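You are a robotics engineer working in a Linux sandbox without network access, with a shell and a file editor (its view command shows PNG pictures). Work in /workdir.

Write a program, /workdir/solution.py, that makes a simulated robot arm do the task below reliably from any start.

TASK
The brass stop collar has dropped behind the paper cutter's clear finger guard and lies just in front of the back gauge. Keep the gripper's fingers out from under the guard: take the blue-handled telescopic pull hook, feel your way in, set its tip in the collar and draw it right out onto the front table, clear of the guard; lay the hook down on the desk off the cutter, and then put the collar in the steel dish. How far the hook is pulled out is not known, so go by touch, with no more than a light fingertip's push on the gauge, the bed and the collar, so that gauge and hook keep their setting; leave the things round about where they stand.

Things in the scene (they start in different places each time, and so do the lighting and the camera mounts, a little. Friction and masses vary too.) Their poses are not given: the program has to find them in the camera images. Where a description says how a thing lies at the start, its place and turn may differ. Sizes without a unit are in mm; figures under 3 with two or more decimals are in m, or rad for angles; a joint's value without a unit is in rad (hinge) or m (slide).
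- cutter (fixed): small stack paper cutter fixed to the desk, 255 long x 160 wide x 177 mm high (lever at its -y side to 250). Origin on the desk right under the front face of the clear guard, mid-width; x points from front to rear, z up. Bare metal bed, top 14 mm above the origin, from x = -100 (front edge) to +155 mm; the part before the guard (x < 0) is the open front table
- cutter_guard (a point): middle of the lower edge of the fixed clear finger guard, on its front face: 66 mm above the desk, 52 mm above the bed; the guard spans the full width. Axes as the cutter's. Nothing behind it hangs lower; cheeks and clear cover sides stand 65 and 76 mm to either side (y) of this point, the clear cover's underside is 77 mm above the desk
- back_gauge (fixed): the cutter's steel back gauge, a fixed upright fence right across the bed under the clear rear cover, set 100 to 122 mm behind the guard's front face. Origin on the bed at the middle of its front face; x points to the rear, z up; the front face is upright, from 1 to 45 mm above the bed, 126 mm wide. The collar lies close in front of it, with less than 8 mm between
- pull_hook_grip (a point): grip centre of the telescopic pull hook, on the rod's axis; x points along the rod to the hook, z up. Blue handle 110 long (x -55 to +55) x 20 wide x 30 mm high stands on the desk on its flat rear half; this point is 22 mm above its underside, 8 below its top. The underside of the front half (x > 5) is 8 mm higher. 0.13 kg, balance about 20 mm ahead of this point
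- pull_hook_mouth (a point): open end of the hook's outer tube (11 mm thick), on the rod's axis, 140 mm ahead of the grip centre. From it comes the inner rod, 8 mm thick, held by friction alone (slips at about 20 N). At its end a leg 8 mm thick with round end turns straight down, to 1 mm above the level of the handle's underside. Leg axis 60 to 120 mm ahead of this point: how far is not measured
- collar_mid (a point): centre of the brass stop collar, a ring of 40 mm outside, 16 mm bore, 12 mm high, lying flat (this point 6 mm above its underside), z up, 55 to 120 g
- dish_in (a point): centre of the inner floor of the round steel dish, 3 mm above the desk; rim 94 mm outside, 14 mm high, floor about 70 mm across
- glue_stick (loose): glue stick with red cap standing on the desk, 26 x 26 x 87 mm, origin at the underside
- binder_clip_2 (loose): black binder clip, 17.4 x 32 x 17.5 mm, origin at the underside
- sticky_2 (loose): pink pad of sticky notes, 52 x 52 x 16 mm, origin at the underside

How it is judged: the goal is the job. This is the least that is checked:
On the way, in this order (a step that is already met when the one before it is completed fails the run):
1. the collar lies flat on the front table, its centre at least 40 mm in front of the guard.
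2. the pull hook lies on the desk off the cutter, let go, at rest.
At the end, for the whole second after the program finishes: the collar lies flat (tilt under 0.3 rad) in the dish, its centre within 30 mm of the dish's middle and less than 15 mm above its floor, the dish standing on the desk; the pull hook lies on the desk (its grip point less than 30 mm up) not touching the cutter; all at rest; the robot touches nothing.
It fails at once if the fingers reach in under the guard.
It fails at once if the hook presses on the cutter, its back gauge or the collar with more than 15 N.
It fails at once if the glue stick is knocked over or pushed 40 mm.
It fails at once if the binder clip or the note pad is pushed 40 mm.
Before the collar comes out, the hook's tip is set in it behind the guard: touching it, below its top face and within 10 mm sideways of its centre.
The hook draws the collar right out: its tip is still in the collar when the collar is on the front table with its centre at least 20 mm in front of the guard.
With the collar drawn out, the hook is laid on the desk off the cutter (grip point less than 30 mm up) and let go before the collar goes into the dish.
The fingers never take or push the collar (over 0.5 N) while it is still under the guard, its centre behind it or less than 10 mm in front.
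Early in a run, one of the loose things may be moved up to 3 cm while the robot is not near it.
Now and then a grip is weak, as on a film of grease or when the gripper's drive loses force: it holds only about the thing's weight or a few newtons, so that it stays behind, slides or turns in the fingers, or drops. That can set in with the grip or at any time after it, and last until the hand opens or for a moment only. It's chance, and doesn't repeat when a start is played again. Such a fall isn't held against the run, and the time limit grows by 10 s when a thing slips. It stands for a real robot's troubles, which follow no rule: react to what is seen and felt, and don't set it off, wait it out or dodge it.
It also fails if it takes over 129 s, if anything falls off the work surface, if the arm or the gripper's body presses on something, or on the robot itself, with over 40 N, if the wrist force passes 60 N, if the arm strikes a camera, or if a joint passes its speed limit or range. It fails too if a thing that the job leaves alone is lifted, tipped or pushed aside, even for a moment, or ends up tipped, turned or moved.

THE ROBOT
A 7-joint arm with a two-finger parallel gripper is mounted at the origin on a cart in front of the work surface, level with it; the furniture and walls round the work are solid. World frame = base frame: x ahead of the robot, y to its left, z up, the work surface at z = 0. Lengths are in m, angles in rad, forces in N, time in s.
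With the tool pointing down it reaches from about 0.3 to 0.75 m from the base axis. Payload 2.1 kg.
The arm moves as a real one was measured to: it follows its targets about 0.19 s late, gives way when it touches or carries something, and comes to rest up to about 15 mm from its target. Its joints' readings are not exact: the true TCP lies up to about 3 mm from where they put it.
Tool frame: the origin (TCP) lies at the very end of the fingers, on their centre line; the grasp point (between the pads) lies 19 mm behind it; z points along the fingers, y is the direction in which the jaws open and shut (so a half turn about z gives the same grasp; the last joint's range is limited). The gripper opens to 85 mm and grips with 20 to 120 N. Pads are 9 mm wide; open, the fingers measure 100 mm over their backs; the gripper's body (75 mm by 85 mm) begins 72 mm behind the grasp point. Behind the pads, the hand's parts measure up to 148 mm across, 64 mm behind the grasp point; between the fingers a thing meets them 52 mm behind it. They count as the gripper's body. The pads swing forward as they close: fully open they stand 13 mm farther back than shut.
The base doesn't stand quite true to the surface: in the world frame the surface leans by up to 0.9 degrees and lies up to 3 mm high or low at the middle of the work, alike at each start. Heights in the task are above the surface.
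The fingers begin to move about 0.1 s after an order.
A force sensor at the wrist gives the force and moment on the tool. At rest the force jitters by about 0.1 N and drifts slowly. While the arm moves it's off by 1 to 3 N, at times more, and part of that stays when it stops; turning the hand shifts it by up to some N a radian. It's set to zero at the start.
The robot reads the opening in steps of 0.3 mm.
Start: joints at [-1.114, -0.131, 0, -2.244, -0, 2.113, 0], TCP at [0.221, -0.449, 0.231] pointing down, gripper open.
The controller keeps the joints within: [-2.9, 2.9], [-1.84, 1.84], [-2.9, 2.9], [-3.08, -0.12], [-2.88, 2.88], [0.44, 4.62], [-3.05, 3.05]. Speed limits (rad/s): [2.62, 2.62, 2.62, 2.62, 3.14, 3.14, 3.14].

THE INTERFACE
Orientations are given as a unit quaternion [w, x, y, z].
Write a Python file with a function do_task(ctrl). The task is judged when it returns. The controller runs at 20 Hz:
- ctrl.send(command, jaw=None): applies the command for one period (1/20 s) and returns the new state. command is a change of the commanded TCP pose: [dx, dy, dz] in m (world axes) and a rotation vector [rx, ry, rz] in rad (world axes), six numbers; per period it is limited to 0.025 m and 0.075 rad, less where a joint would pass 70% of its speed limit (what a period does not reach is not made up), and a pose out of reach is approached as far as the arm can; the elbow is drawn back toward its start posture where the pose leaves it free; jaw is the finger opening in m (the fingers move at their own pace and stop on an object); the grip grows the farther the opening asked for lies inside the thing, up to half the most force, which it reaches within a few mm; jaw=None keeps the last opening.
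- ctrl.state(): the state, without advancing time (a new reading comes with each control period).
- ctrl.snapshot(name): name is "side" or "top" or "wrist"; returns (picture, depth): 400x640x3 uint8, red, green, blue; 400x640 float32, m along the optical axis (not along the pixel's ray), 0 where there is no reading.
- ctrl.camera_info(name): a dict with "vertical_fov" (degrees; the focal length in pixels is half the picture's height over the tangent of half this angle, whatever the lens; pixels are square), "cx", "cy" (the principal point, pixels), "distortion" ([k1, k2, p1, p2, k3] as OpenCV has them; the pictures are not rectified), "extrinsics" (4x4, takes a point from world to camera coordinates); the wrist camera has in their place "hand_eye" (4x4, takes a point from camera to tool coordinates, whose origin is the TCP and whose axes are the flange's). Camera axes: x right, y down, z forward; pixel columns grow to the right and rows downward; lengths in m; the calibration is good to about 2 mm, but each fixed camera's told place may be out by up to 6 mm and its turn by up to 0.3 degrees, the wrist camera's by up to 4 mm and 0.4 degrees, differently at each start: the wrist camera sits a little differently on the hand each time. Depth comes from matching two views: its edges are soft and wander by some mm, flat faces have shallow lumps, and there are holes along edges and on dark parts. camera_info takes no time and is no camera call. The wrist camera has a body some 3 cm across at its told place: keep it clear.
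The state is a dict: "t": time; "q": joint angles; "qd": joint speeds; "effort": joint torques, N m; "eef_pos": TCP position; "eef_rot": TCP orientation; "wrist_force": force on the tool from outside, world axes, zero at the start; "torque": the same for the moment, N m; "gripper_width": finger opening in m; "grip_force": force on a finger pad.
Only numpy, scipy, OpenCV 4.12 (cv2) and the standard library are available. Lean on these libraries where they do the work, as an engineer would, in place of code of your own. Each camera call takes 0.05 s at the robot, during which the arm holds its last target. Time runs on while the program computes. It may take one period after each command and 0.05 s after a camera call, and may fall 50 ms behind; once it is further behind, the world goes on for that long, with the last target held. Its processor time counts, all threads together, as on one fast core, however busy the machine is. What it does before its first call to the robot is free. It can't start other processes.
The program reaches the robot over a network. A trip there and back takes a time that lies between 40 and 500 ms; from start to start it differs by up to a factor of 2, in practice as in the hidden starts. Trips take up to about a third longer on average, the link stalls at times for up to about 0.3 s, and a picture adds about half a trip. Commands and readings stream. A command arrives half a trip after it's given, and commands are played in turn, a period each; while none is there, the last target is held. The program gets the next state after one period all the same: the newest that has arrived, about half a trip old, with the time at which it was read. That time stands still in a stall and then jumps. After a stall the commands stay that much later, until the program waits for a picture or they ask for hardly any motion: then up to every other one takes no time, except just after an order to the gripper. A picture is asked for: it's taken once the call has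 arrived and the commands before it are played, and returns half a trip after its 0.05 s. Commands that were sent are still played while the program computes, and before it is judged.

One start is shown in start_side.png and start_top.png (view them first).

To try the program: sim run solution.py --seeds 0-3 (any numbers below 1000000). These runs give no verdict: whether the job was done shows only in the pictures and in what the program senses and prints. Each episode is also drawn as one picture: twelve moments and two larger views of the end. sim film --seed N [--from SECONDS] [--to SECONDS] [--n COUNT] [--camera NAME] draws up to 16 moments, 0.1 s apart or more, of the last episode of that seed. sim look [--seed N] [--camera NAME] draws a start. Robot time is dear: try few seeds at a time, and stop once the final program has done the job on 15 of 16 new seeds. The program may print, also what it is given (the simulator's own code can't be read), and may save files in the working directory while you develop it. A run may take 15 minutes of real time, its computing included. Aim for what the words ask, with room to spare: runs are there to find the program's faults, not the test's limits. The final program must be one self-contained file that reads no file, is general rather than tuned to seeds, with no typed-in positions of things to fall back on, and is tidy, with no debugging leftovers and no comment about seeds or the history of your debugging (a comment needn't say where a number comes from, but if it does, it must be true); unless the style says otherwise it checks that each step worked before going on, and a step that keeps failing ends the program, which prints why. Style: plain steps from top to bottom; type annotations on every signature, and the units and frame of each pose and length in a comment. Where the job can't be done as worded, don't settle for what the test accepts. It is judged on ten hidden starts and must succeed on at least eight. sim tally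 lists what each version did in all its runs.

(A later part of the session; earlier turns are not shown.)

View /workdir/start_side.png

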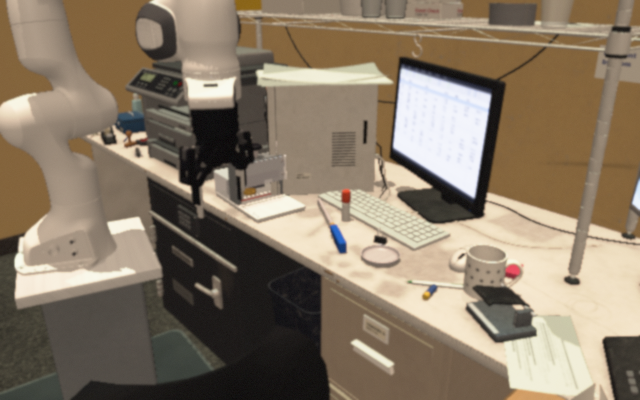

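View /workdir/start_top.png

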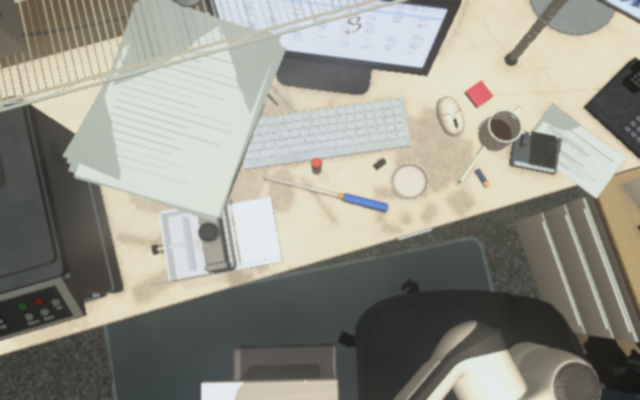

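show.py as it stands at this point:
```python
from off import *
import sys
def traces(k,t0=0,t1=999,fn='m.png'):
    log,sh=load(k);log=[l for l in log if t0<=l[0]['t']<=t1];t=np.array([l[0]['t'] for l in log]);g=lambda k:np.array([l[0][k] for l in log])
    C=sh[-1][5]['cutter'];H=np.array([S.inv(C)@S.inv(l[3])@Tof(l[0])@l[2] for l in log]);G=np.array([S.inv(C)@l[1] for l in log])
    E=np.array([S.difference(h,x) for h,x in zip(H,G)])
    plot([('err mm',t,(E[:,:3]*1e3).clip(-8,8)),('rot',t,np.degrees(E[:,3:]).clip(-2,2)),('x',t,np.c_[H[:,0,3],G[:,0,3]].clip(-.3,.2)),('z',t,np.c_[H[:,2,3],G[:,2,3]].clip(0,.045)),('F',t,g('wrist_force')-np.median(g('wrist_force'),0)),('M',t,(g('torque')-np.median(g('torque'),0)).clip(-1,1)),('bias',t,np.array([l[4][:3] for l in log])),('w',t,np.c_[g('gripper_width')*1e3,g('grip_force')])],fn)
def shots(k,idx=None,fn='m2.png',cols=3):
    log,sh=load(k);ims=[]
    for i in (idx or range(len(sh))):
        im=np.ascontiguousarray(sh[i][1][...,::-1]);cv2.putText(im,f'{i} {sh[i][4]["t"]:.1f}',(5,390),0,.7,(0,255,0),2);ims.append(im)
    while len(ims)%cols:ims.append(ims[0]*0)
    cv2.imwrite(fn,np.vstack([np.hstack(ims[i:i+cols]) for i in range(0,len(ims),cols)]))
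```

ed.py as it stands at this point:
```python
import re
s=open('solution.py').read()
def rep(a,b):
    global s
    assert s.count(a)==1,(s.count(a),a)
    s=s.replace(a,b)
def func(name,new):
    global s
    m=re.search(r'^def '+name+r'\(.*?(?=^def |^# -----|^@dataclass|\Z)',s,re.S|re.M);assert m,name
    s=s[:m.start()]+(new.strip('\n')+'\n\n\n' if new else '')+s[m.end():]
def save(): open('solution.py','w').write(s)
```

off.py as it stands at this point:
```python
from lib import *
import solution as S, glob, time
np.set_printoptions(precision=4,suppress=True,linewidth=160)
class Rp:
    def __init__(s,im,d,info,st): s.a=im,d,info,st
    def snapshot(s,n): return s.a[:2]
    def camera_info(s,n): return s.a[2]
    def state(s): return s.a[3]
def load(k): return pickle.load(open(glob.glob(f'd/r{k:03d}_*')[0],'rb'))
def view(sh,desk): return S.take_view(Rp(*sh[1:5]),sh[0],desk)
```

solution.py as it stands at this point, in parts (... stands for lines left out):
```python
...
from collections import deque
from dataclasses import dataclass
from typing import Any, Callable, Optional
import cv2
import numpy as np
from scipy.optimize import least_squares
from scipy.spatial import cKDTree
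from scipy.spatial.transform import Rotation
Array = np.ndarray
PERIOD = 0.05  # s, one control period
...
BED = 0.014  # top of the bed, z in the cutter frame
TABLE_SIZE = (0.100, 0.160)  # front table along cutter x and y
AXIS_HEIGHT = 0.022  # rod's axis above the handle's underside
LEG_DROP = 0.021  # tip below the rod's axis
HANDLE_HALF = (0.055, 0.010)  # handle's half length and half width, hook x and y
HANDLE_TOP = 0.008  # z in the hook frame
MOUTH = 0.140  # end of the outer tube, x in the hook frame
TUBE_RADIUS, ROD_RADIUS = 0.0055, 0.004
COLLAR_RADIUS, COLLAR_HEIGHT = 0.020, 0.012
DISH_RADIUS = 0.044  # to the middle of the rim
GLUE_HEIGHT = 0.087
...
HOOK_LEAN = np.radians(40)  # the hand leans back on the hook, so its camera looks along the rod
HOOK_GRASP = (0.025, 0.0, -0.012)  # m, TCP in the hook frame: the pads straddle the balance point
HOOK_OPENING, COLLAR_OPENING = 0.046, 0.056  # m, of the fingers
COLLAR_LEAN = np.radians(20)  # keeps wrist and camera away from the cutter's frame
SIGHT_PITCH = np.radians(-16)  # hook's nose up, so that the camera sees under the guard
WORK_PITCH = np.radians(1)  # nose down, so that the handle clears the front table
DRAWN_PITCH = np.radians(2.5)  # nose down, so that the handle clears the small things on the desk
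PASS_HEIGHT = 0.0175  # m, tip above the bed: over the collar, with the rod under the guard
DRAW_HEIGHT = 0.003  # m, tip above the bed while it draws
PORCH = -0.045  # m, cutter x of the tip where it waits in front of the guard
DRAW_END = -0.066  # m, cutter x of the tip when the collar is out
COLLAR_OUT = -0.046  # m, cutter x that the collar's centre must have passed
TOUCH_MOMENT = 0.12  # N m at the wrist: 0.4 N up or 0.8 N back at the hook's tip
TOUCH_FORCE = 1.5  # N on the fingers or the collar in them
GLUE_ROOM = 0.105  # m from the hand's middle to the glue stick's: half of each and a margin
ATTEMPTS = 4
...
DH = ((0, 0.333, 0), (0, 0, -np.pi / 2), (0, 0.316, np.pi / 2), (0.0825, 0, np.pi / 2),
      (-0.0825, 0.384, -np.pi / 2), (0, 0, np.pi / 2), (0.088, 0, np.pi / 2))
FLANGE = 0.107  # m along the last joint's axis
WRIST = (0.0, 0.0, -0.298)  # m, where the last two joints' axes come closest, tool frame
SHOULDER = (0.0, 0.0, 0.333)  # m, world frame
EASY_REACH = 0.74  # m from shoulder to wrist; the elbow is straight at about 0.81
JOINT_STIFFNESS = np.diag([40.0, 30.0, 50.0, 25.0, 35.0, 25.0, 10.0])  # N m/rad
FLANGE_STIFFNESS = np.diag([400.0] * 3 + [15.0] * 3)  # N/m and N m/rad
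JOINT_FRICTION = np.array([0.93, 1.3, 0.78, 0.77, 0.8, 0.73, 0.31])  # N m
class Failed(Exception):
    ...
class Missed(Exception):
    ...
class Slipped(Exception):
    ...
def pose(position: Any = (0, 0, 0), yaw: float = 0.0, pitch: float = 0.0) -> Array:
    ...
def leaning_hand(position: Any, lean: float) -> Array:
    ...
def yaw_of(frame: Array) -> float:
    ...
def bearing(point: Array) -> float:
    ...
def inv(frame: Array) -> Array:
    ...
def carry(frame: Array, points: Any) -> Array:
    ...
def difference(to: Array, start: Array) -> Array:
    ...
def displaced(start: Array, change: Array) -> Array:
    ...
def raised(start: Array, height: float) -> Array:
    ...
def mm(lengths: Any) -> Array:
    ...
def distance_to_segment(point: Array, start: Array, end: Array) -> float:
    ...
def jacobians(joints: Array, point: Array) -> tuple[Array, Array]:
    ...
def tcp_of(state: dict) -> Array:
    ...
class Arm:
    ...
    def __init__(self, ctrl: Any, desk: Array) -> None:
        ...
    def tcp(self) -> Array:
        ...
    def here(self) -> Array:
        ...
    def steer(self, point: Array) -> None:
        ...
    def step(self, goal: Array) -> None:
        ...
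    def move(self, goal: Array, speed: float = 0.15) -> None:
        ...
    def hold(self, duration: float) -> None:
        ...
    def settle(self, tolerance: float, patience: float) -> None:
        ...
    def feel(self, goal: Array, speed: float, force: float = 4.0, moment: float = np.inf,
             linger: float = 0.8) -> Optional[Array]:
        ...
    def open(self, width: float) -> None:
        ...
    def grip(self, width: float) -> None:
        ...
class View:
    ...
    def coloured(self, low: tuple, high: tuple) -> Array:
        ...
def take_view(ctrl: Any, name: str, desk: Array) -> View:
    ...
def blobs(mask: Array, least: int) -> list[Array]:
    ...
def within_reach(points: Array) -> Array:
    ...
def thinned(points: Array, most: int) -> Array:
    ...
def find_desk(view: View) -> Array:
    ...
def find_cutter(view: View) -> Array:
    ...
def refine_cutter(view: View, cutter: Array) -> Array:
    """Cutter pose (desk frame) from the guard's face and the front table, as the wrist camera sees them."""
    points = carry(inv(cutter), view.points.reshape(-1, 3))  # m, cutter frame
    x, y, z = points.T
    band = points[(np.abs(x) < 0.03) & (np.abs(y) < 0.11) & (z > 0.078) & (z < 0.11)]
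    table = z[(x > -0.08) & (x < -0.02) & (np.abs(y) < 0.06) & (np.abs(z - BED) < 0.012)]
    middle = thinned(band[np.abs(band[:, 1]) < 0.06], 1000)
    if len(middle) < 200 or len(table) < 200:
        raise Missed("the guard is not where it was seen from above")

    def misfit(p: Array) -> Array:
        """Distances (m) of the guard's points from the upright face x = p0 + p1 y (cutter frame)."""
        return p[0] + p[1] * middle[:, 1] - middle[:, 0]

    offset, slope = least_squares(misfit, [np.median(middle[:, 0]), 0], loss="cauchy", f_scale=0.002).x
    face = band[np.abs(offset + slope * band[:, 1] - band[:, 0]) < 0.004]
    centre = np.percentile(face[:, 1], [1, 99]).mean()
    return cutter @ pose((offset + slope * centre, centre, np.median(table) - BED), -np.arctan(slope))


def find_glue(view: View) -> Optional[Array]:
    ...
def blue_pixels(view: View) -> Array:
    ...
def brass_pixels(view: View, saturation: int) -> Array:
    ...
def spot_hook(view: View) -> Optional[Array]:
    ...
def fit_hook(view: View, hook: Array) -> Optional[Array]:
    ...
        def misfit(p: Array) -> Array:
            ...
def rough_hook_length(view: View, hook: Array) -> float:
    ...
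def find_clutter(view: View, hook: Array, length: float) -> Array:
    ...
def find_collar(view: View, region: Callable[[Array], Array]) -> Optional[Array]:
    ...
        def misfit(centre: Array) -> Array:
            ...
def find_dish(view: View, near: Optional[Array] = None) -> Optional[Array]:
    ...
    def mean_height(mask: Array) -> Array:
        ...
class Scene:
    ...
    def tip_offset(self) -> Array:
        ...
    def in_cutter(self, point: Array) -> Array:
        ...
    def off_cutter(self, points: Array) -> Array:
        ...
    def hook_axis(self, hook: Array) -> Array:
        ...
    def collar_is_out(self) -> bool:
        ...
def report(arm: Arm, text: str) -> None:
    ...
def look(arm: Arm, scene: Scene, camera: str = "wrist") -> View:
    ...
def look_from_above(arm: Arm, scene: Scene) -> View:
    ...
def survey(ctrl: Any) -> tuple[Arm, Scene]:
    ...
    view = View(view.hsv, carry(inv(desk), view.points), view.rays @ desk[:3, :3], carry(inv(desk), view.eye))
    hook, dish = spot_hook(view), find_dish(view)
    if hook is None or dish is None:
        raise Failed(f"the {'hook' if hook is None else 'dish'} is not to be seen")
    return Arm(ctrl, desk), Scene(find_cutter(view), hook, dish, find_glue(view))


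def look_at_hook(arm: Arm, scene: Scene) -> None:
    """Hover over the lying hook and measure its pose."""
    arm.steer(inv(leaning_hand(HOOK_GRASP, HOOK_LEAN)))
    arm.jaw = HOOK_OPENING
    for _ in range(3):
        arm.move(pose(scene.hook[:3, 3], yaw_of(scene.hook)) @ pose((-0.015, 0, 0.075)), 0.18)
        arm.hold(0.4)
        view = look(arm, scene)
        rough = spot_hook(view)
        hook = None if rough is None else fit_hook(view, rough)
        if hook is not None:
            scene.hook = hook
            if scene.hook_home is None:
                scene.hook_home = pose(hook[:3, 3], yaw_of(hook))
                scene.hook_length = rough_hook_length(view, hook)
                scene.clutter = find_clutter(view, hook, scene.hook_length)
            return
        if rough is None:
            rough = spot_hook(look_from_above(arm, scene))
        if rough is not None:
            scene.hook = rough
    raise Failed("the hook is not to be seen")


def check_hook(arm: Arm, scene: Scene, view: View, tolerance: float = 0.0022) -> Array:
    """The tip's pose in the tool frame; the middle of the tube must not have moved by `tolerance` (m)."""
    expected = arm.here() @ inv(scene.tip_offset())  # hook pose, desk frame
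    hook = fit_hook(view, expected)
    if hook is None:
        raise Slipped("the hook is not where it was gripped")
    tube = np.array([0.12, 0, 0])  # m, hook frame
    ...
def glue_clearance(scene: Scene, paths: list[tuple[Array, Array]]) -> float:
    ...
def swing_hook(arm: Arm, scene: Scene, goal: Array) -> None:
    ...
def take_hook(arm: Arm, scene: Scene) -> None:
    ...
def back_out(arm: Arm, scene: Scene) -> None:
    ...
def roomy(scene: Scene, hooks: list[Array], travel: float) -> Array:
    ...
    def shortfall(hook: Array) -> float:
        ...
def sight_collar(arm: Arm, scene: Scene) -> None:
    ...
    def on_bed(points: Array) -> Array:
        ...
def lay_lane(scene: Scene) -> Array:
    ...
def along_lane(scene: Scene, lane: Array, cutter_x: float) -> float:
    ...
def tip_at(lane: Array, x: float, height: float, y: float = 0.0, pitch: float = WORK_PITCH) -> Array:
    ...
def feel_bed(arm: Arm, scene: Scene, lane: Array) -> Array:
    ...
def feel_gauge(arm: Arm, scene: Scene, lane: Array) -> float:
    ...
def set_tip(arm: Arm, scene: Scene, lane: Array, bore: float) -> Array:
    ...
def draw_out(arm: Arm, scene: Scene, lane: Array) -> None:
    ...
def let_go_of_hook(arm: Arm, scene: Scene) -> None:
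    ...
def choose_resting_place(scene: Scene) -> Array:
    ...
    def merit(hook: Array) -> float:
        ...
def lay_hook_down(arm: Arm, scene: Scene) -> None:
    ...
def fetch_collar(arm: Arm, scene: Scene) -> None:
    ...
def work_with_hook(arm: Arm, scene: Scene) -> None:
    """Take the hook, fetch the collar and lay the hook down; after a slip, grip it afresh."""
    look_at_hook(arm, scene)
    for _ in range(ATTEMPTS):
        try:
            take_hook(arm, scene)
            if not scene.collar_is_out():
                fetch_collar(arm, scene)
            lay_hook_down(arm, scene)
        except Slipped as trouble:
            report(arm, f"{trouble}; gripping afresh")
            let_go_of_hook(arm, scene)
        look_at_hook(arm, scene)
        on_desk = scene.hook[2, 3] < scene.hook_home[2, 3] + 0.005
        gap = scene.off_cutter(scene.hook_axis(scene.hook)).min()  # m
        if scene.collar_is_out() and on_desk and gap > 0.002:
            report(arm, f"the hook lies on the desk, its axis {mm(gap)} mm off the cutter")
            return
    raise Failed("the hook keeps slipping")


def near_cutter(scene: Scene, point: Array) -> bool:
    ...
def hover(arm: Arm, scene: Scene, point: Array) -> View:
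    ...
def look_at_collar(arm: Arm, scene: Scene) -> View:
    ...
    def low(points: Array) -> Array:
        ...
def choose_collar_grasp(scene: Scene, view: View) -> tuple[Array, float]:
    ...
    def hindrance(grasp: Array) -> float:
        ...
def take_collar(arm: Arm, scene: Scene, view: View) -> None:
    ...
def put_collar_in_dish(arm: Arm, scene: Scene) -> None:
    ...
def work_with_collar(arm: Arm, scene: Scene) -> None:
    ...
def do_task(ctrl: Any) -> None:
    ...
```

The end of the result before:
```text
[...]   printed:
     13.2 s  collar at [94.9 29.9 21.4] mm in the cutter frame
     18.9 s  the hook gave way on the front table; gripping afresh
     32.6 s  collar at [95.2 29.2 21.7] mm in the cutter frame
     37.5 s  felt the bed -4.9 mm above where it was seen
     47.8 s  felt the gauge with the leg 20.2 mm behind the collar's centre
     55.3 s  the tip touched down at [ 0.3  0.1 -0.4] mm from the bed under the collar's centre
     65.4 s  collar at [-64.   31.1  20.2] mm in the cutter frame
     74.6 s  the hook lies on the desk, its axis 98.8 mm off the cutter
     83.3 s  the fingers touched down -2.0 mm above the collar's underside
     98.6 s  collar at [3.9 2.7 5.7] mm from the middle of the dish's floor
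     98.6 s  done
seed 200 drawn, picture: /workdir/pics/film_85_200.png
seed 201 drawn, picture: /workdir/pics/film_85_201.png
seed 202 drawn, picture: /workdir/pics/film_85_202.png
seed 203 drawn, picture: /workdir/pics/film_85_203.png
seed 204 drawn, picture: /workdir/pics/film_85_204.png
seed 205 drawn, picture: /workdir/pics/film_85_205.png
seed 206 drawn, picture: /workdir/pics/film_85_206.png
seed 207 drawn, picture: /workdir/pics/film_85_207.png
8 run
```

```bash
cd /workdir; (cat solution.py wrap.txt; cat <<'E'
def feel_bed(a,s,l): raise Failed('dev stop')
E
) > dev.py; sim run dev.py --seeds 200; sim run dev.py --seeds 201; python3 - <<'E'
from show import *
log,sh=load(18);shots(18,range(min(6,len(sh))))
for s in sh[:4]:
    v=view(s,log[0][3]);r=S.spot_hook(v);print(s[0],r if r is None else (r[:3,3],S.yaw_of(r)),[b.sum() for b in S.blobs(S.blue_pixels(v),50)], None if r is None or s[0]=='top' else S.fit_hook(v,r) is not None)
log,sh=load(19);s=sh[3];v=view(s,log[0][3]);c=S.refine_cutter(v,s[5]['cutter']);P=S.carry(S.inv(c),v.points).reshape(-1,3);P=P[np.isfinite(P[:,0])&(P[:,2]>.008)&(P[:,2]<.1)]
im=np.full((900,800,3),255,np.uint8)
for p,col in zip(P,cm(P[:,2:3],0,.1)[:,0]):
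    if abs(p[1])<.1 and abs(p[0])<.13: cv2.circle(im,(int(400-p[1]*3500),int(480-p[0]*3500)),1,col.tolist(),-1)
for y in (-.08,-.065,.065,.08): cv2.line(im,(int(400-y*3500),0),(int(400-y*3500),900),(0,0,0))
cv2.imwrite('m3.png',np.hstack([im,cv2.resize(s[1][:225,200:400,::-1],None,fx=4,fy=4)]))
E
```

View /workdir/m2.png

View /workdir/m3.png

```text
seed 200: ran (13.94 s, 0.54 s of it while the program computed)
  peaks (forces smoothed over 0.04 s; joint_speed as a share of its limit): {'wrist_N': 1.81, 'joint_speed': 0.21}
  printed:
     12.4 s  collar at [87.7 -6.  20.2] mm in the cutter frame
    stopped: dev stop
    d/r018_3165.pkl
seed 200 drawn, picture: /workdir/pics/film_86_200.png
1 run
seed 201: ran (13.74 s, 0.65 s of it while the program computed)
  peaks (forces smoothed over 0.04 s; joint_speed as a share of its limit): {'wrist_N': 4.37, 'joint_speed': 0.2}
  printed:
     12.2 s  collar at [92.7 43.1 20.8] mm in the cutter frame
    stopped: dev stop
    d/r019_3184.pkl
seed 201 drawn, picture: /workdir/pics/film_87_201.png
1 run
top (array([ 0.4999, -0.2757,  0.0212]), 0.9660404428644602) [np.int64(639), np.int64(366)] None
wrist (array([ 0.5072, -0.2898,  0.0166]), 0.8181634800786735) [np.int64(943)] True
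wrist (array([ 0.5121, -0.2943,  0.0558]), 0.8798118560671605) [np.int64(4537)] True
wrist None [np.int64(4566)] None
```

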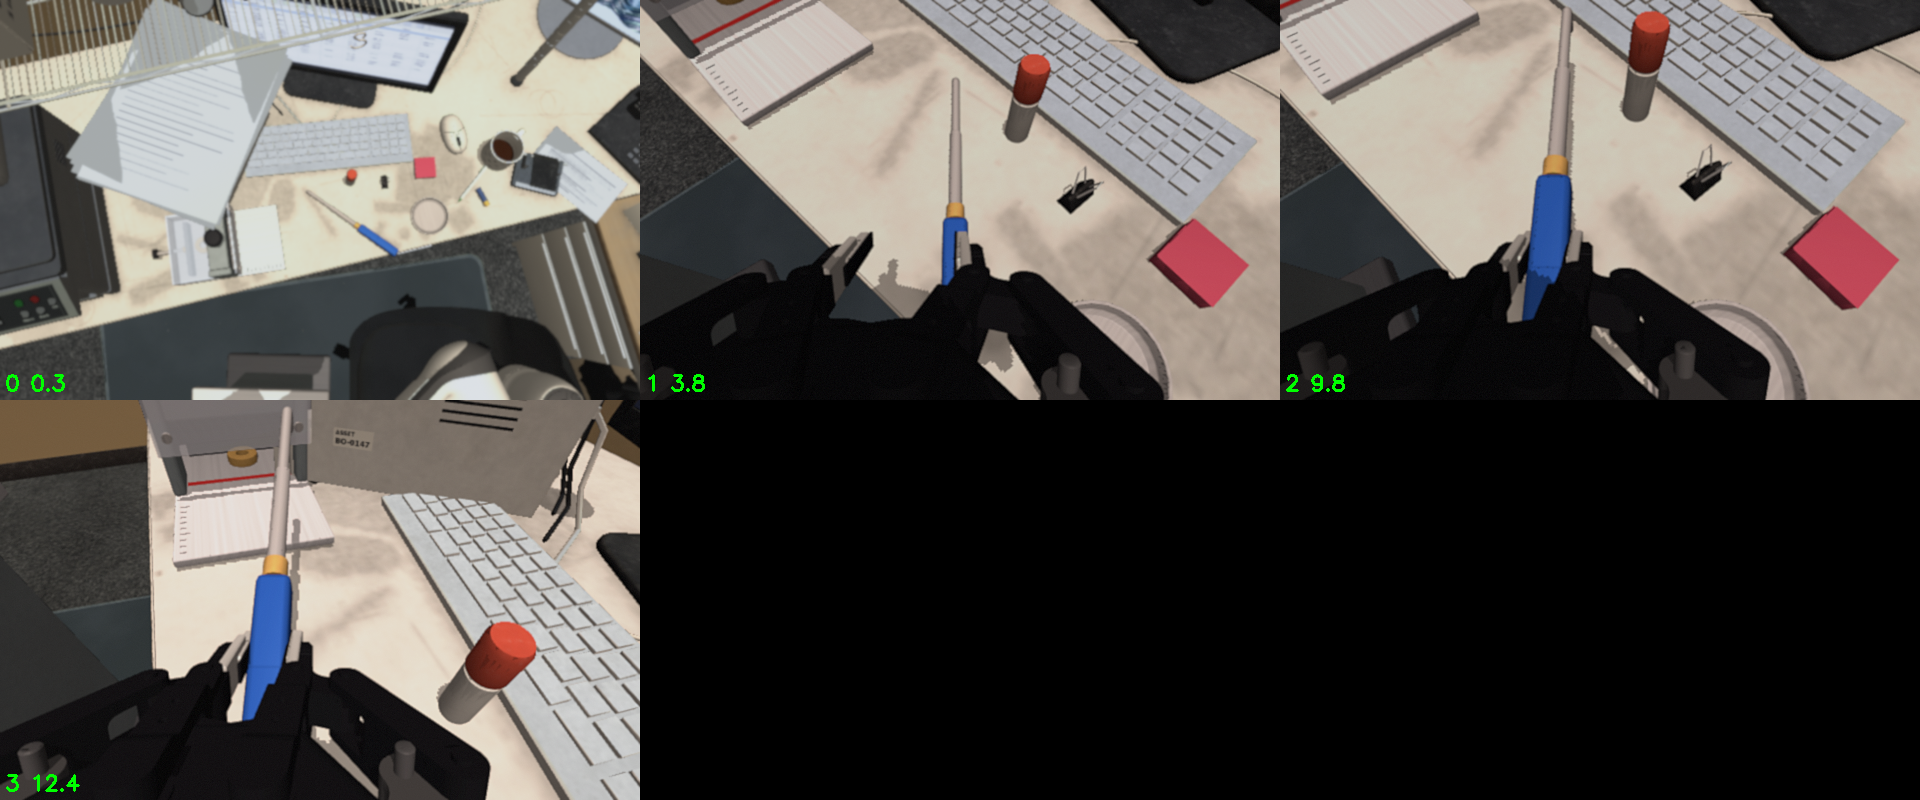

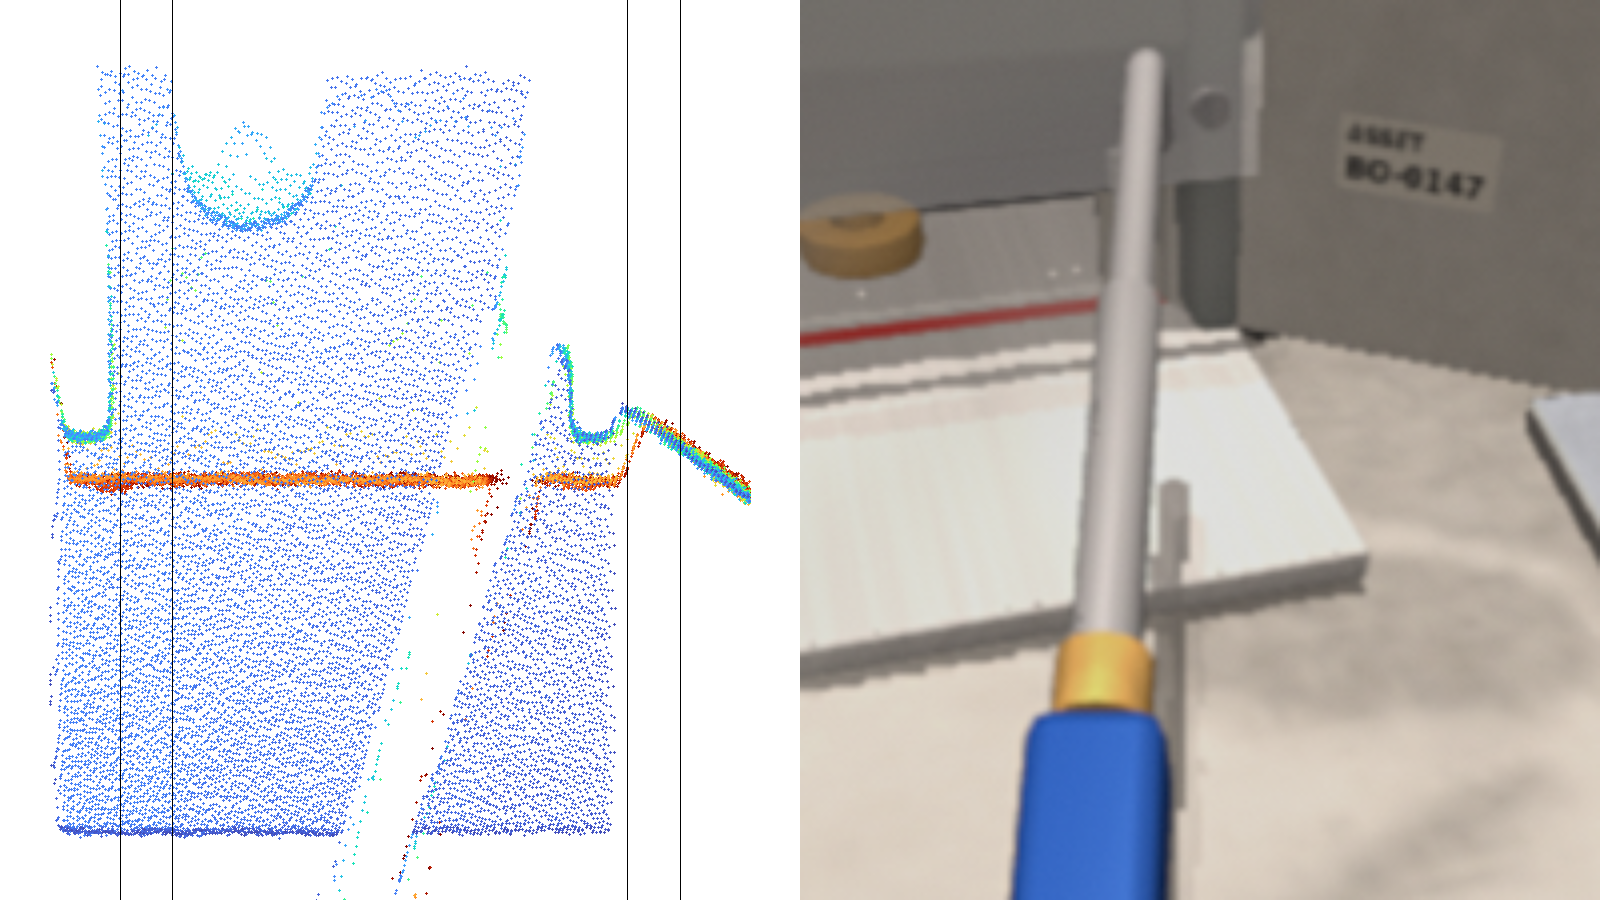

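```bash
cd /workdir; cp solution.py old.py; python3 - <<'E'
from ed import *
rep('''    face = band[np.abs(offset + slope * band[:, 1] - band[:, 0]) < 0.004]
    centre = np.percentile(face[:, 1], [1, 99]).mean()
    return cutter @ pose((offset + slope * centre, centre, np.median(table) - BED), -np.arctan(slope))
''','''    cutter = cutter @ pose((offset, 0, np.median(table) - BED), -np.arctan(slope))

    # Sideways, the cutter is where a strip of its width holds the most of the table and the guard.
    x, y, z = carry(inv(cutter), view.points.reshape(-1, 3)).T  # m, cutter frame
    on_table = (x > -0.09) & (x < -0.03) & (np.abs(z - BED) < 0.003)
    on_guard = (np.abs(x) < 0.003) & (z > 0.07) & (z < 0.11)
    shifts = np.arange(-0.025, 0.0251, 0.001)  # m, cutter y
    counts = (np.abs(y[on_table | on_guard] - shifts[:, None]) < TABLE_SIZE[1] / 2).sum(1)
    return cutter @ pose((0, shifts[counts >= counts.max() - 20].mean(), 0))
''')
rep('''    band = points[(np.abs(x) < 0.03) & (np.abs(y) < 0.11) & (z > 0.078) & (z < 0.11)]
''','''    guard = thinned(points[(np.abs(x) < 0.03) & (np.abs(y) < 0.06) & (z > 0.078) & (z < 0.11)], 1000)
''')
rep('''    middle = thinned(band[np.abs(band[:, 1]) < 0.06], 1000)
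    if len(middle) < 200''','''    if len(guard) < 200''')
rep("p[0] + p[1] * middle[:, 1] - middle[:, 0]","p[0] + p[1] * guard[:, 1] - guard[:, 0]")
rep("[np.median(middle[:, 0]), 0]","[np.median(guard[:, 0]), 0]")
func('look_at_hook','''
def look_at_hook(arm: Arm, scene: Scene) -> None:
    """Hover over the lying hook, so that the camera sees it between the fingers, and measure its pose."""
    arm.steer(inv(leaning_hand(HOOK_GRASP, HOOK_LEAN)))
    arm.jaw = HOOK_OPENING
    for _ in range(ATTEMPTS):
        expected = pose(scene.hook[:3, 3], yaw_of(scene.hook))  # desk frame
        arm.move(expected @ pose((-0.015, -0.008, 0.075)), 0.18)
        arm.hold(0.4)
        view = look(arm, scene)
        rough = spot_hook(view)
        hook = None if rough is None else fit_hook(view, rough)
        if hook is None:
            rough = spot_hook(look_from_above(arm, scene))
            scene.hook = scene.hook if rough is None else rough
            continue
        scene.hook = hook
        if abs((inv(expected) @ hook)[1, 3]) > 0.014:  # m: so far aside that a finger may hide a part
            continue
        if scene.hook_home is None:
            scene.hook_home = pose(hook[:3, 3], yaw_of(hook))
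            scene.hook_length = rough_hook_length(view, hook)
            scene.clutter = find_clutter(view, hook, scene.hook_length)
        return
    raise Failed("the hook is not to be seen")
''')
save()
E
python3 - <<'E'
from off import *
import old as O
for k in [1,2]+list(range(4,17))+[18,19]:
    log,sh=load(k);s=sh[3];v=view(s,log[0][3]);c=s[5]['cutter'];a=O.refine_cutter(v,c);b=S.refine_cutter(v,c)
    x,y,z=S.carry(S.inv(b),v.points.reshape(-1,3)).T;m=(np.abs(x+.06)<.03)&(np.abs(z-.014)<.003)&(np.abs(y)<.09)
    print(k,'new-old',S.mm((S.inv(a)@b)[:3,3]),'new-top',S.mm((S.inv(c)@b)[1,3]),'table edges',S.mm(np.percentile(y[m],[.3,99.7])))
E
awk 'length>120{print "long",FNR}' solution.py; sim run solution.py --seeds 300-307
```

```text
1 new-old [0.  1.6 0. ] new-top 2.5 table edges [-74.   81.2]
2 new-old [0.  1.6 0. ] new-top 1.5 table edges [-76.2  80.7]
4 new-old [0.  1.2 0. ] new-top -3.0 table edges [-77.   79.7]
5 new-old [0.  0.3 0. ] new-top -1.5 table edges [-74.9  80.5]
6 new-old [0.  1.2 0. ] new-top -1.0 table edges [-75.   81.3]
7 new-old [ 0.  12.3  0. ] new-top 1.0 table edges [-75.9  80.4]
8 new-old [0.  1.3 0. ] new-top -5.0 table edges [-75.9  79.3]
9 new-old [0.  1.7 0. ] new-top -5.5 table edges [-74.3  80.9]
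10 new-old [-0.   1.8  0. ] new-top 5.0 table edges [-76.2  80.3]
11 new-old [-0.   1.9  0. ] new-top 3.0 table edges [-75.9  80.3]
12 new-old [0.  7.6 0. ] new-top -6.0 table edges [-75.8  79.9]
13 new-old [0.  1.3 0. ] new-top -1.5 table edges [-78.3  79.2]
14 new-old [0. 1. 0.] new-top -4.0 table edges [-74.4  80.2]
15 new-old [-0.   1.4  0. ] new-top 0.5 table edges [-75.9  81.1]
16 new-old [0.  1.4 0. ] new-top -3.5 table edges [-74.5  80. ]
18 new-old [-0.   1.4  0. ] new-top -3.0 table edges [-76.4  80.5]
19 new-old [ 0.  17.1  0. ] new-top 1.5 table edges [-74.   80.6]
seed 300: ran (78.46 s, 1.37 s of it while the program computed)
  peaks (forces smoothed over 0.04 s; joint_speed as a share of its limit): {'wrist_N': 10.6, 'joint_speed': 0.2}
  printed:
     14.2 s  collar at [ 76.1 -26.3  19.1] mm in the cutter frame
     18.6 s  felt the bed -3.1 mm above where it was seen
     28.2 s  felt the gauge with the leg 20.7 mm behind the collar's centre
     35.3 s  the tip touched down at [ 0.3  0.1 -0.2] mm from the bed under the collar's centre
     44.8 s  collar at [-61.7 -17.2  18.5] mm in the cutter frame
     54.0 s  the hook lies on the desk, its axis 98.2 mm off the cutter
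     62.4 s  the fingers touched down -0.1 mm above the collar's underside
     76.9 s  collar at [ 4.3 -2.   5.6] mm from the middle of the dish's floor
     76.9 s  done
seed 301: ran (82.74 s, 1.18 s of it while the program computed)
  peaks (forces smoothed over 0.04 s; joint_speed as a share of its limit): {'wrist_N': 6.53, 'joint_speed': 0.26}
  printed:
     14.4 s  collar at [94.   3.7 20.5] mm in the cutter frame
     19.3 s  felt the bed -3.2 mm above where it was seen
     30.0 s  felt the gauge with the leg 21.2 mm behind the collar's centre
     37.6 s  the tip touched down at [ 0.9  0.6 -0.6] mm from the bed under the collar's centre
     48.1 s  collar at [-61.4  23.4  19.7] mm in the cutter frame
     57.4 s  the hook lies on the desk, its axis 51.0 mm off the cutter
     65.6 s  the fingers touched down -0.0 mm above the collar's underside
     81.1 s  collar at [4.7 1.3 5.6] mm from the middle of the dish's floor
     81.1 s  done
seed 302: ran (74.13 s, 1.47 s of it while the program computed)
  peaks (forces smoothed over 0.04 s; joint_speed as a share of its limit): {'wrist_N': 10.55, 'joint_speed': 0.2}
  printed:
     12.2 s  collar at [82.7 28.8 21.3] mm in the cutter frame
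     17.1 s  felt the bed -2.9 mm above where it was seen
     26.4 s  felt the gauge with the leg 15.2 mm behind the collar's centre
     33.2 s  the tip touched down at [-1.5  0.3 -0.6] mm from the bed under the collar's centre
     42.7 s  collar at [-59.9  34.8  20.3] mm in the cutter frame
     51.3 s  the hook lies on the desk, its axis 119.4 mm off the cutter
     58.8 s  the fingers touched down 2.0 mm above the collar's underside
     72.6 s  collar at [6.1 0.2 5.3] mm from the middle of the dish's floor
     72.6 s  done
seed 303: ran (76.37 s, 1.23 s of it while the program computed)
  peaks (forces smoothed over 0.04 s; joint_speed as a share of its limit): {'wrist_N': 5.21, 'joint_speed': 0.2}
  printed:
     12.4 s  collar at [ 93.9 -10.7  20.9] mm in the cutter frame
     17.2 s  felt the bed -3.4 mm above where it was seen
     27.2 s  felt the gauge with the leg 21.6 mm behind the collar's centre
     33.6 s  the tip touched down at [ 0.3  0.6 -0.5] mm from the bed under the collar's centre
     43.4 s  collar at [-63.5  17.4  19.1] mm in the cutter frame
     52.3 s  the hook lies on the desk, its axis 20.2 mm off the cutter
     60.0 s  the fingers touched down -1.1 mm above the collar's underside
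     74.8 s  collar at [12.8  0.4  3.8] mm from the middle of the dish's floor
     74.8 s  done
seed 304: ran (74.86 s, 1.4 s of it while the program computed)
  peaks (forces smoothed over 0.04 s; joint_speed as a share of its limit): {'wrist_N': 9.56, 'joint_speed': 0.19}
  printed:
     12.1 s  collar at [90.8 -6.2 19.4] mm in the cutter frame
     17.0 s  felt the bed -4.2 mm above where it was seen
     27.1 s  felt the gauge with the leg 20.2 mm behind the collar's centre
     34.1 s  the tip touched down at [ 0.7  0.7 -0.9] mm from the bed under the collar's centre
     43.6 s  collar at [-62.2  -3.5  18.9] mm in the cutter frame
     52.3 s  the hook lies on the desk, its axis 19.6 mm off the cutter
     59.7 s  the fingers touched down 0.2 mm above the collar's underside
     73.3 s  collar at [6.5 2.1 5.2] mm from the middle of the dish's floor
     73.3 s  done
seed 305: ran (81.59 s, 1.18 s of it while the program computed)
  peaks (forces smoothed over 0.04 s; joint_speed as a share of its limit): {'wrist_N': 7.1, 'joint_speed': 0.21}
  printed:
     14.3 s  collar at [76.4 15.7 20. ] mm in the cutter frame
     19.1 s  felt the bed -3.6 mm above where it was seen
     29.2 s  felt the gauge with the leg 21.7 mm behind the collar's centre
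     36.6 s  the tip touched down at [ 0.6  0.2 -0.5] mm from the bed under the collar's centre
     46.7 s  collar at [-63.2  20.9  19.8] mm in the cutter frame
     56.1 s  the hook lies on the desk, its axis 122.3 mm off the cutter
     64.1 s  the fingers touched down 1.8 mm above the collar's underside
     79.9 s  collar at [ 4.9 -3.3  5.4] mm from the middle of the dish's floor
     79.9 s  done
seed 306: ran (77.76 s, 1.18 s of it while the program computed)
  peaks (forces smoothed over 0.04 s; joint_speed as a share of its limit): {'wrist_N': 6.71, 'joint_speed': 0.21}
  printed:
     12.9 s  collar at [96.2  3.3 21.2] mm in the cutter frame
     17.4 s  felt the bed -2.7 mm above where it was seen
     27.7 s  felt the gauge with the leg 18.5 mm behind the collar's centre
     34.8 s  the tip touched down at [-0.1  0.3 -0.3] mm from the bed under the collar's centre
     44.9 s  collar at [-58.6  17.7  19.3] mm in the cutter frame
     53.9 s  the hook lies on the desk, its axis 111.3 mm off the cutter
     61.6 s  the fingers touched down 1.3 mm above the collar's underside
     76.2 s  collar at [ 1.6 -2.5  5.8] mm from the middle of the dish's floor
     76.2 s  done
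seed 307: ran (76.25 s, 1.22 s of it while the program computed)
  peaks (forces smoothed over 0.04 s; joint_speed as a share of its limit): {'wrist_N': 10.0, 'joint_speed': 0.2}
  printed:
     12.4 s  collar at [ 80.3 -27.3  19.5] mm in the cutter frame
     17.1 s  felt the bed -2.9 mm above where it was seen
     27.2 s  felt the gauge with the leg 24.0 mm behind the collar's centre
     34.2 s  the tip touched down at [ 1.1  0.1 -1. ] mm from the bed under the collar's centre
     43.8 s  collar at [-65.4   7.9  19.2] mm in the cutter frame
     52.2 s  the hook lies on the desk, its axis 96.4 mm off the cutter
     60.1 s  the fingers touched down 0.9 mm above the collar's underside
     74.6 s  collar at [ 5.3 -4.3  5.3] mm from the middle of the dish's floor
     74.6 s  done
seed 300 drawn, picture: /workdir/pics/film_95_300.png
seed 301 drawn, picture: /workdir/pics/film_95_301.png
seed 302 drawn, picture: /workdir/pics/film_95_302.png
seed 303 drawn, picture: /workdir/pics/film_95_303.png
seed 304 drawn, picture: /workdir/pics/film_95_304.png
seed 305 drawn, picture: /workdir/pics/film_95_305.png
seed 306 drawn, picture: /workdir/pics/film_95_306.png
seed 307 drawn, picture: /workdir/pics/film_95_307.png
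8 run
```

```bash
cd /workdir; sim run solution.py --seeds 308-315 | grep -vE "felt the|fingers touched"; sim tally | tail -8; python3 - <<'E'
import cv2,glob,numpy as np
ims=[]
for s in range(300,316):
    f=sorted(glob.glob(f'/workdir/pics/film_*_{s}.png'))[-1];im=cv2.imread(f)
    a=cv2.resize(im[675:,:600],None,fx=.4,fy=.4,interpolation=cv2.INTER_AREA);b=cv2.resize(im[800:1025,740:1100],(288,180),interpolation=cv2.INTER_AREA)
    c=np.hstack([a,b]);cv2.putText(c,str(s),(5,20),0,.7,(0,0,255),2);ims.append(c)
cv2.imwrite('/workdir/m.png',np.vstack([np.hstack(ims[i:i+4]) for i in range(0,16,4)]))
E
```

View /workdir/m.png

```text
seed 308: ran (80.62 s, 1.38 s of it while the program computed)
  peaks (forces smoothed over 0.04 s; joint_speed as a share of its limit): {'wrist_N': 5.25, 'joint_speed': 0.19}
  printed:
     13.5 s  collar at [83.1 -2.  20.1] mm in the cutter frame
     35.4 s  the tip touched down at [-0.6  0.3 -0.5] mm from the bed under the collar's centre
     45.2 s  collar at [-63.2   7.   18.8] mm in the cutter frame
     54.1 s  the hook lies on the desk, its axis 59.0 mm off the cutter
     79.0 s  collar at [2.8 5.1 5.5] mm from the middle of the dish's floor
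     79.0 s  done
seed 309: ran (79.28 s, 1.15 s of it while the program computed)
  peaks (forces smoothed over 0.04 s; joint_speed as a share of its limit): {'wrist_N': 5.01, 'joint_speed': 0.33}
  printed:
     12.8 s  collar at [ 83.4 -15.3  19.3] mm in the cutter frame
     35.2 s  the tip touched down at [-0.6  0.2 -0.8] mm from the bed under the collar's centre
     45.1 s  collar at [-61.7   1.1  18.6] mm in the cutter frame
     54.2 s  the hook lies on the desk, its axis 20.7 mm off the cutter
     77.7 s  collar at [5.4 2.2 5.4] mm from the middle of the dish's floor
     77.7 s  done
seed 310: ran (82.88 s, 1.32 s of it while the program computed)
  peaks (forces smoothed over 0.04 s; joint_speed as a share of its limit): {'wrist_N': 5.12, 'joint_speed': 0.21}
  printed:
     15.5 s  collar at [ 82.3 -25.3  19.5] mm in the cutter frame
     37.6 s  the tip touched down at [ 0.2  0.1 -0.6] mm from the bed under the collar's centre
     47.6 s  collar at [-62.9  -4.6  18.4] mm in the cutter frame
     56.7 s  the hook lies on the desk, its axis 65.6 mm off the cutter
     81.3 s  collar at [2.8 3.  5.7] mm from the middle of the dish's floor
     81.3 s  done
seed 311: ran (76.36 s, 1.18 s of it while the program computed)
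  peaks (forces smoothed over 0.04 s; joint_speed as a share of its limit): {'wrist_N': 6.27, 'joint_speed': 0.2}
  printed:
     12.7 s  collar at [ 78.7 -21.7  20.3] mm in the cutter frame
     34.2 s  the tip touched down at [ 0.1  0.3 -0.6] mm from the bed under the collar's centre
     43.5 s  collar at [-62.2 -13.2  18.6] mm in the cutter frame
     52.5 s  the hook lies on the desk, its axis 114.9 mm off the cutter
     74.8 s  collar at [4.7 1.8 5.6] mm from the middle of the dish's floor
     74.8 s  done
seed 312: ran (80.54 s, 1.26 s of it while the program computed)
  peaks (forces smoothed over 0.04 s; joint_speed as a share of its limit): {'wrist_N': 9.17, 'joint_speed': 0.2}
  printed:
     14.7 s  collar at [90.3 27.9 20.4] mm in the cutter frame
     36.5 s  the tip touched down at [-0.1  0.3 -0.5] mm from the bed under the collar's centre
     46.4 s  collar at [-63.1  32.1  20. ] mm in the cutter frame
     55.5 s  the hook lies on the desk, its axis 105.4 mm off the cutter
     79.0 s  collar at [ 8.8 -1.9  4.7] mm from the middle of the dish's floor
     79.0 s  done
seed 313: ran (82.77 s, 1.16 s of it while the program computed)
  peaks (forces smoothed over 0.04 s; joint_speed as a share of its limit): {'wrist_N': 8.71, 'joint_speed': 0.2}
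  printed:
     14.1 s  collar at [88.   6.  19.9] mm in the cutter frame
     36.5 s  the tip touched down at [ 1.6  0.3 -0.9] mm from the bed under the collar's centre
     46.6 s  collar at [-65.4   7.6  19. ] mm in the cutter frame
     55.8 s  the hook lies on the desk, its axis 51.5 mm off the cutter
     81.0 s  collar at [ 3.6 -0.3  5.7] mm from the middle of the dish's floor
     81.0 s  done
seed 314: ran (78.86 s, 1.16 s of it while the program computed)
  peaks (forces smoothed over 0.04 s; joint_speed as a share of its limit): {'wrist_N': 10.21, 'joint_speed': 0.2}
  printed:
     12.8 s  collar at [81.2  0.9 20.5] mm in the cutter frame
     34.5 s  the tip touched down at [ 0.2  0.3 -0.7] mm from the bed under the collar's centre
     44.2 s  collar at [-65.6  23.1  19.8] mm in the cutter frame
     53.2 s  the hook lies on the desk, its axis 58.9 mm off the cutter
     77.2 s  collar at [6.5 2.4 5.4] mm from the middle of the dish's floor
     77.2 s  done
seed 315: ran (76.0 s, 1.3 s of it while the program computed)
  peaks (forces smoothed over 0.04 s; joint_speed as a share of its limit): {'wrist_N': 10.22, 'joint_speed': 0.2}
  printed:
     12.1 s  collar at [99.4 22.3 20.7] mm in the cutter frame
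     33.9 s  the tip touched down at [-0.4  0.3 -0.4] mm from the bed under the collar's centre
     43.9 s  collar at [-61.6  23.1  19.9] mm in the cutter frame
     52.2 s  the hook lies on the desk, its axis 122.5 mm off the cutter
     74.5 s  collar at [ 5.  -0.   5.7] mm from the middle of the dish's floor
     74.5 s  done
seed 308 drawn, picture: /workdir/pics/film_103_308.png
seed 309 drawn, picture: /workdir/pics/film_103_309.png
seed 310 drawn, picture: /workdir/pics/film_103_310.png
seed 311 drawn, picture: /workdir/pics/film_103_311.png
seed 312 drawn, picture: /workdir/pics/film_103_312.png
seed 313 drawn, picture: /workdir/pics/film_103_313.png
seed 314 drawn, picture: /workdir/pics/film_103_314.png
seed 315 drawn, picture: /workdir/pics/film_103_315.png
8 run
version 10, p2.py: 24 runs, on seeds 20-43; peak wrist force 0 N, highest fall 0 mm, largest shift of a thing to be left alone 0 mm
version 11, dev.py: 4 runs, on seeds 26,28-29,41; peak wrist force 7 N, highest fall 0 mm, largest shift of a thing to be left alone 0 mm
version 12, dev.py: 1 runs, on seeds 26; peak wrist force 4 N, highest fall 0 mm, largest shift of a thing to be left alone 0 mm
version 13, solution.py: 8 runs, on seeds 100-107; peak wrist force 11 N, highest fall 1 mm, largest shift of a thing to be left alone 0 mm
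version 14, dev.py: 1 runs, on seeds 106; peak wrist force 1 N, highest fall 0 mm, largest shift of a thing to be left alone 0 mm
version 15, solution.py: 9 runs, on seeds 106,200-207; peak wrist force 10 N, highest fall 1 mm, largest shift of a thing to be left alone 0 mm
version 16, dev.py: 2 runs, on seeds 200-201; peak wrist force 4 N, highest fall 0 mm, largest shift of a thing to be left alone 0 mm
version 17, solution.py as it stands: 16 runs, on seeds 300-315; peak wrist force 11 N, highest fall 0 mm, largest shift of a thing to be left alone 0 mm
```

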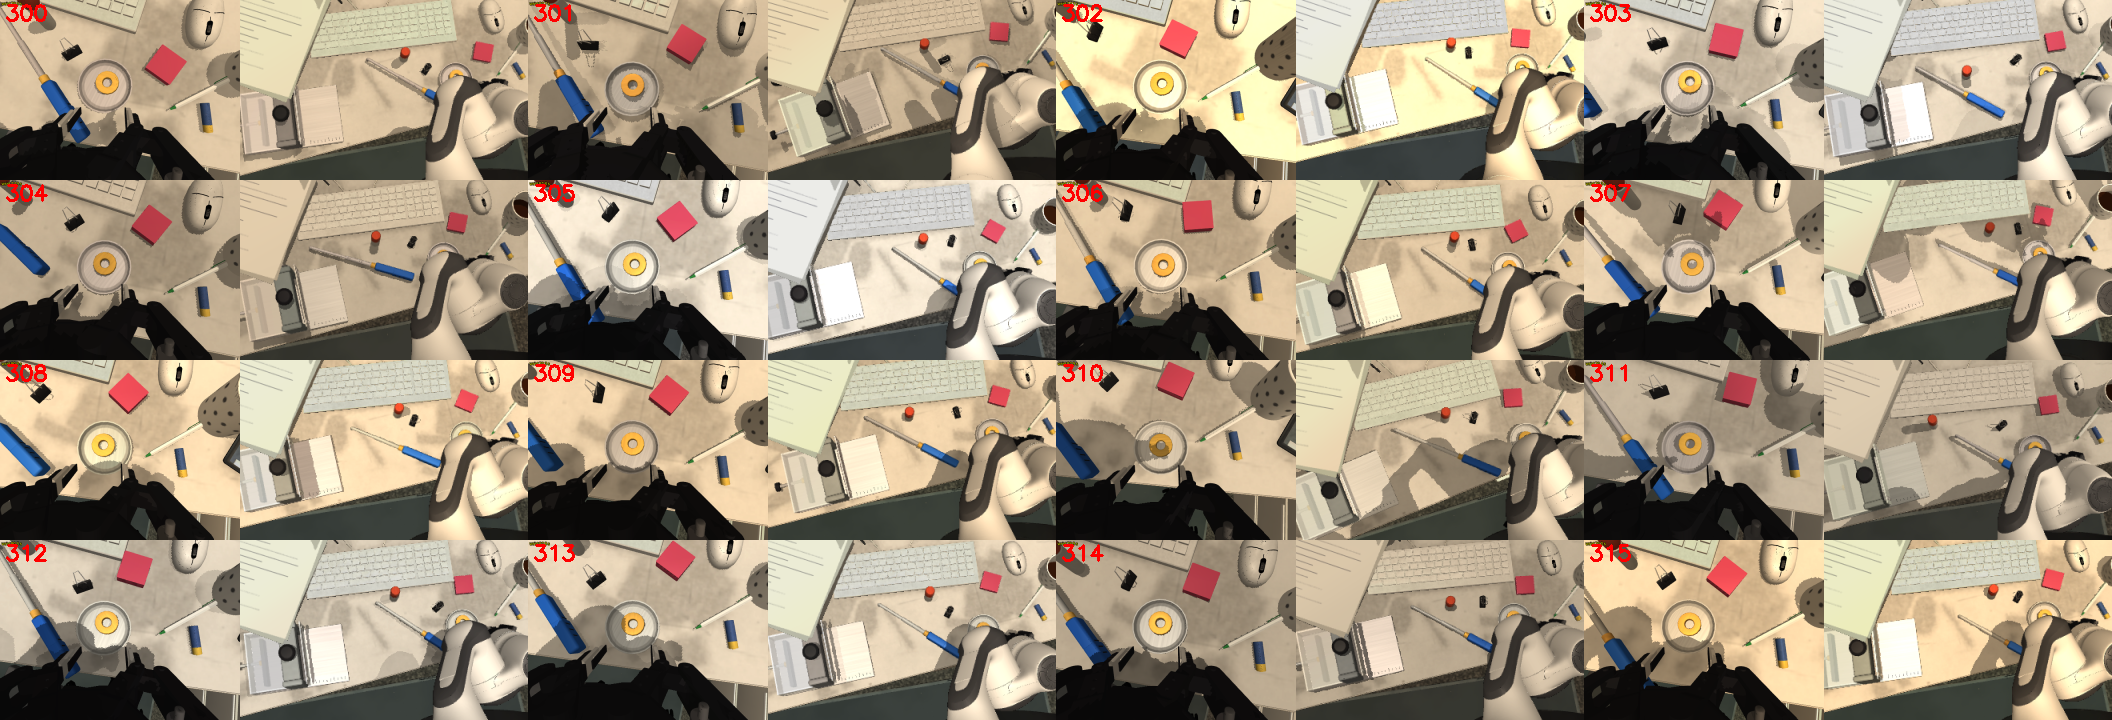

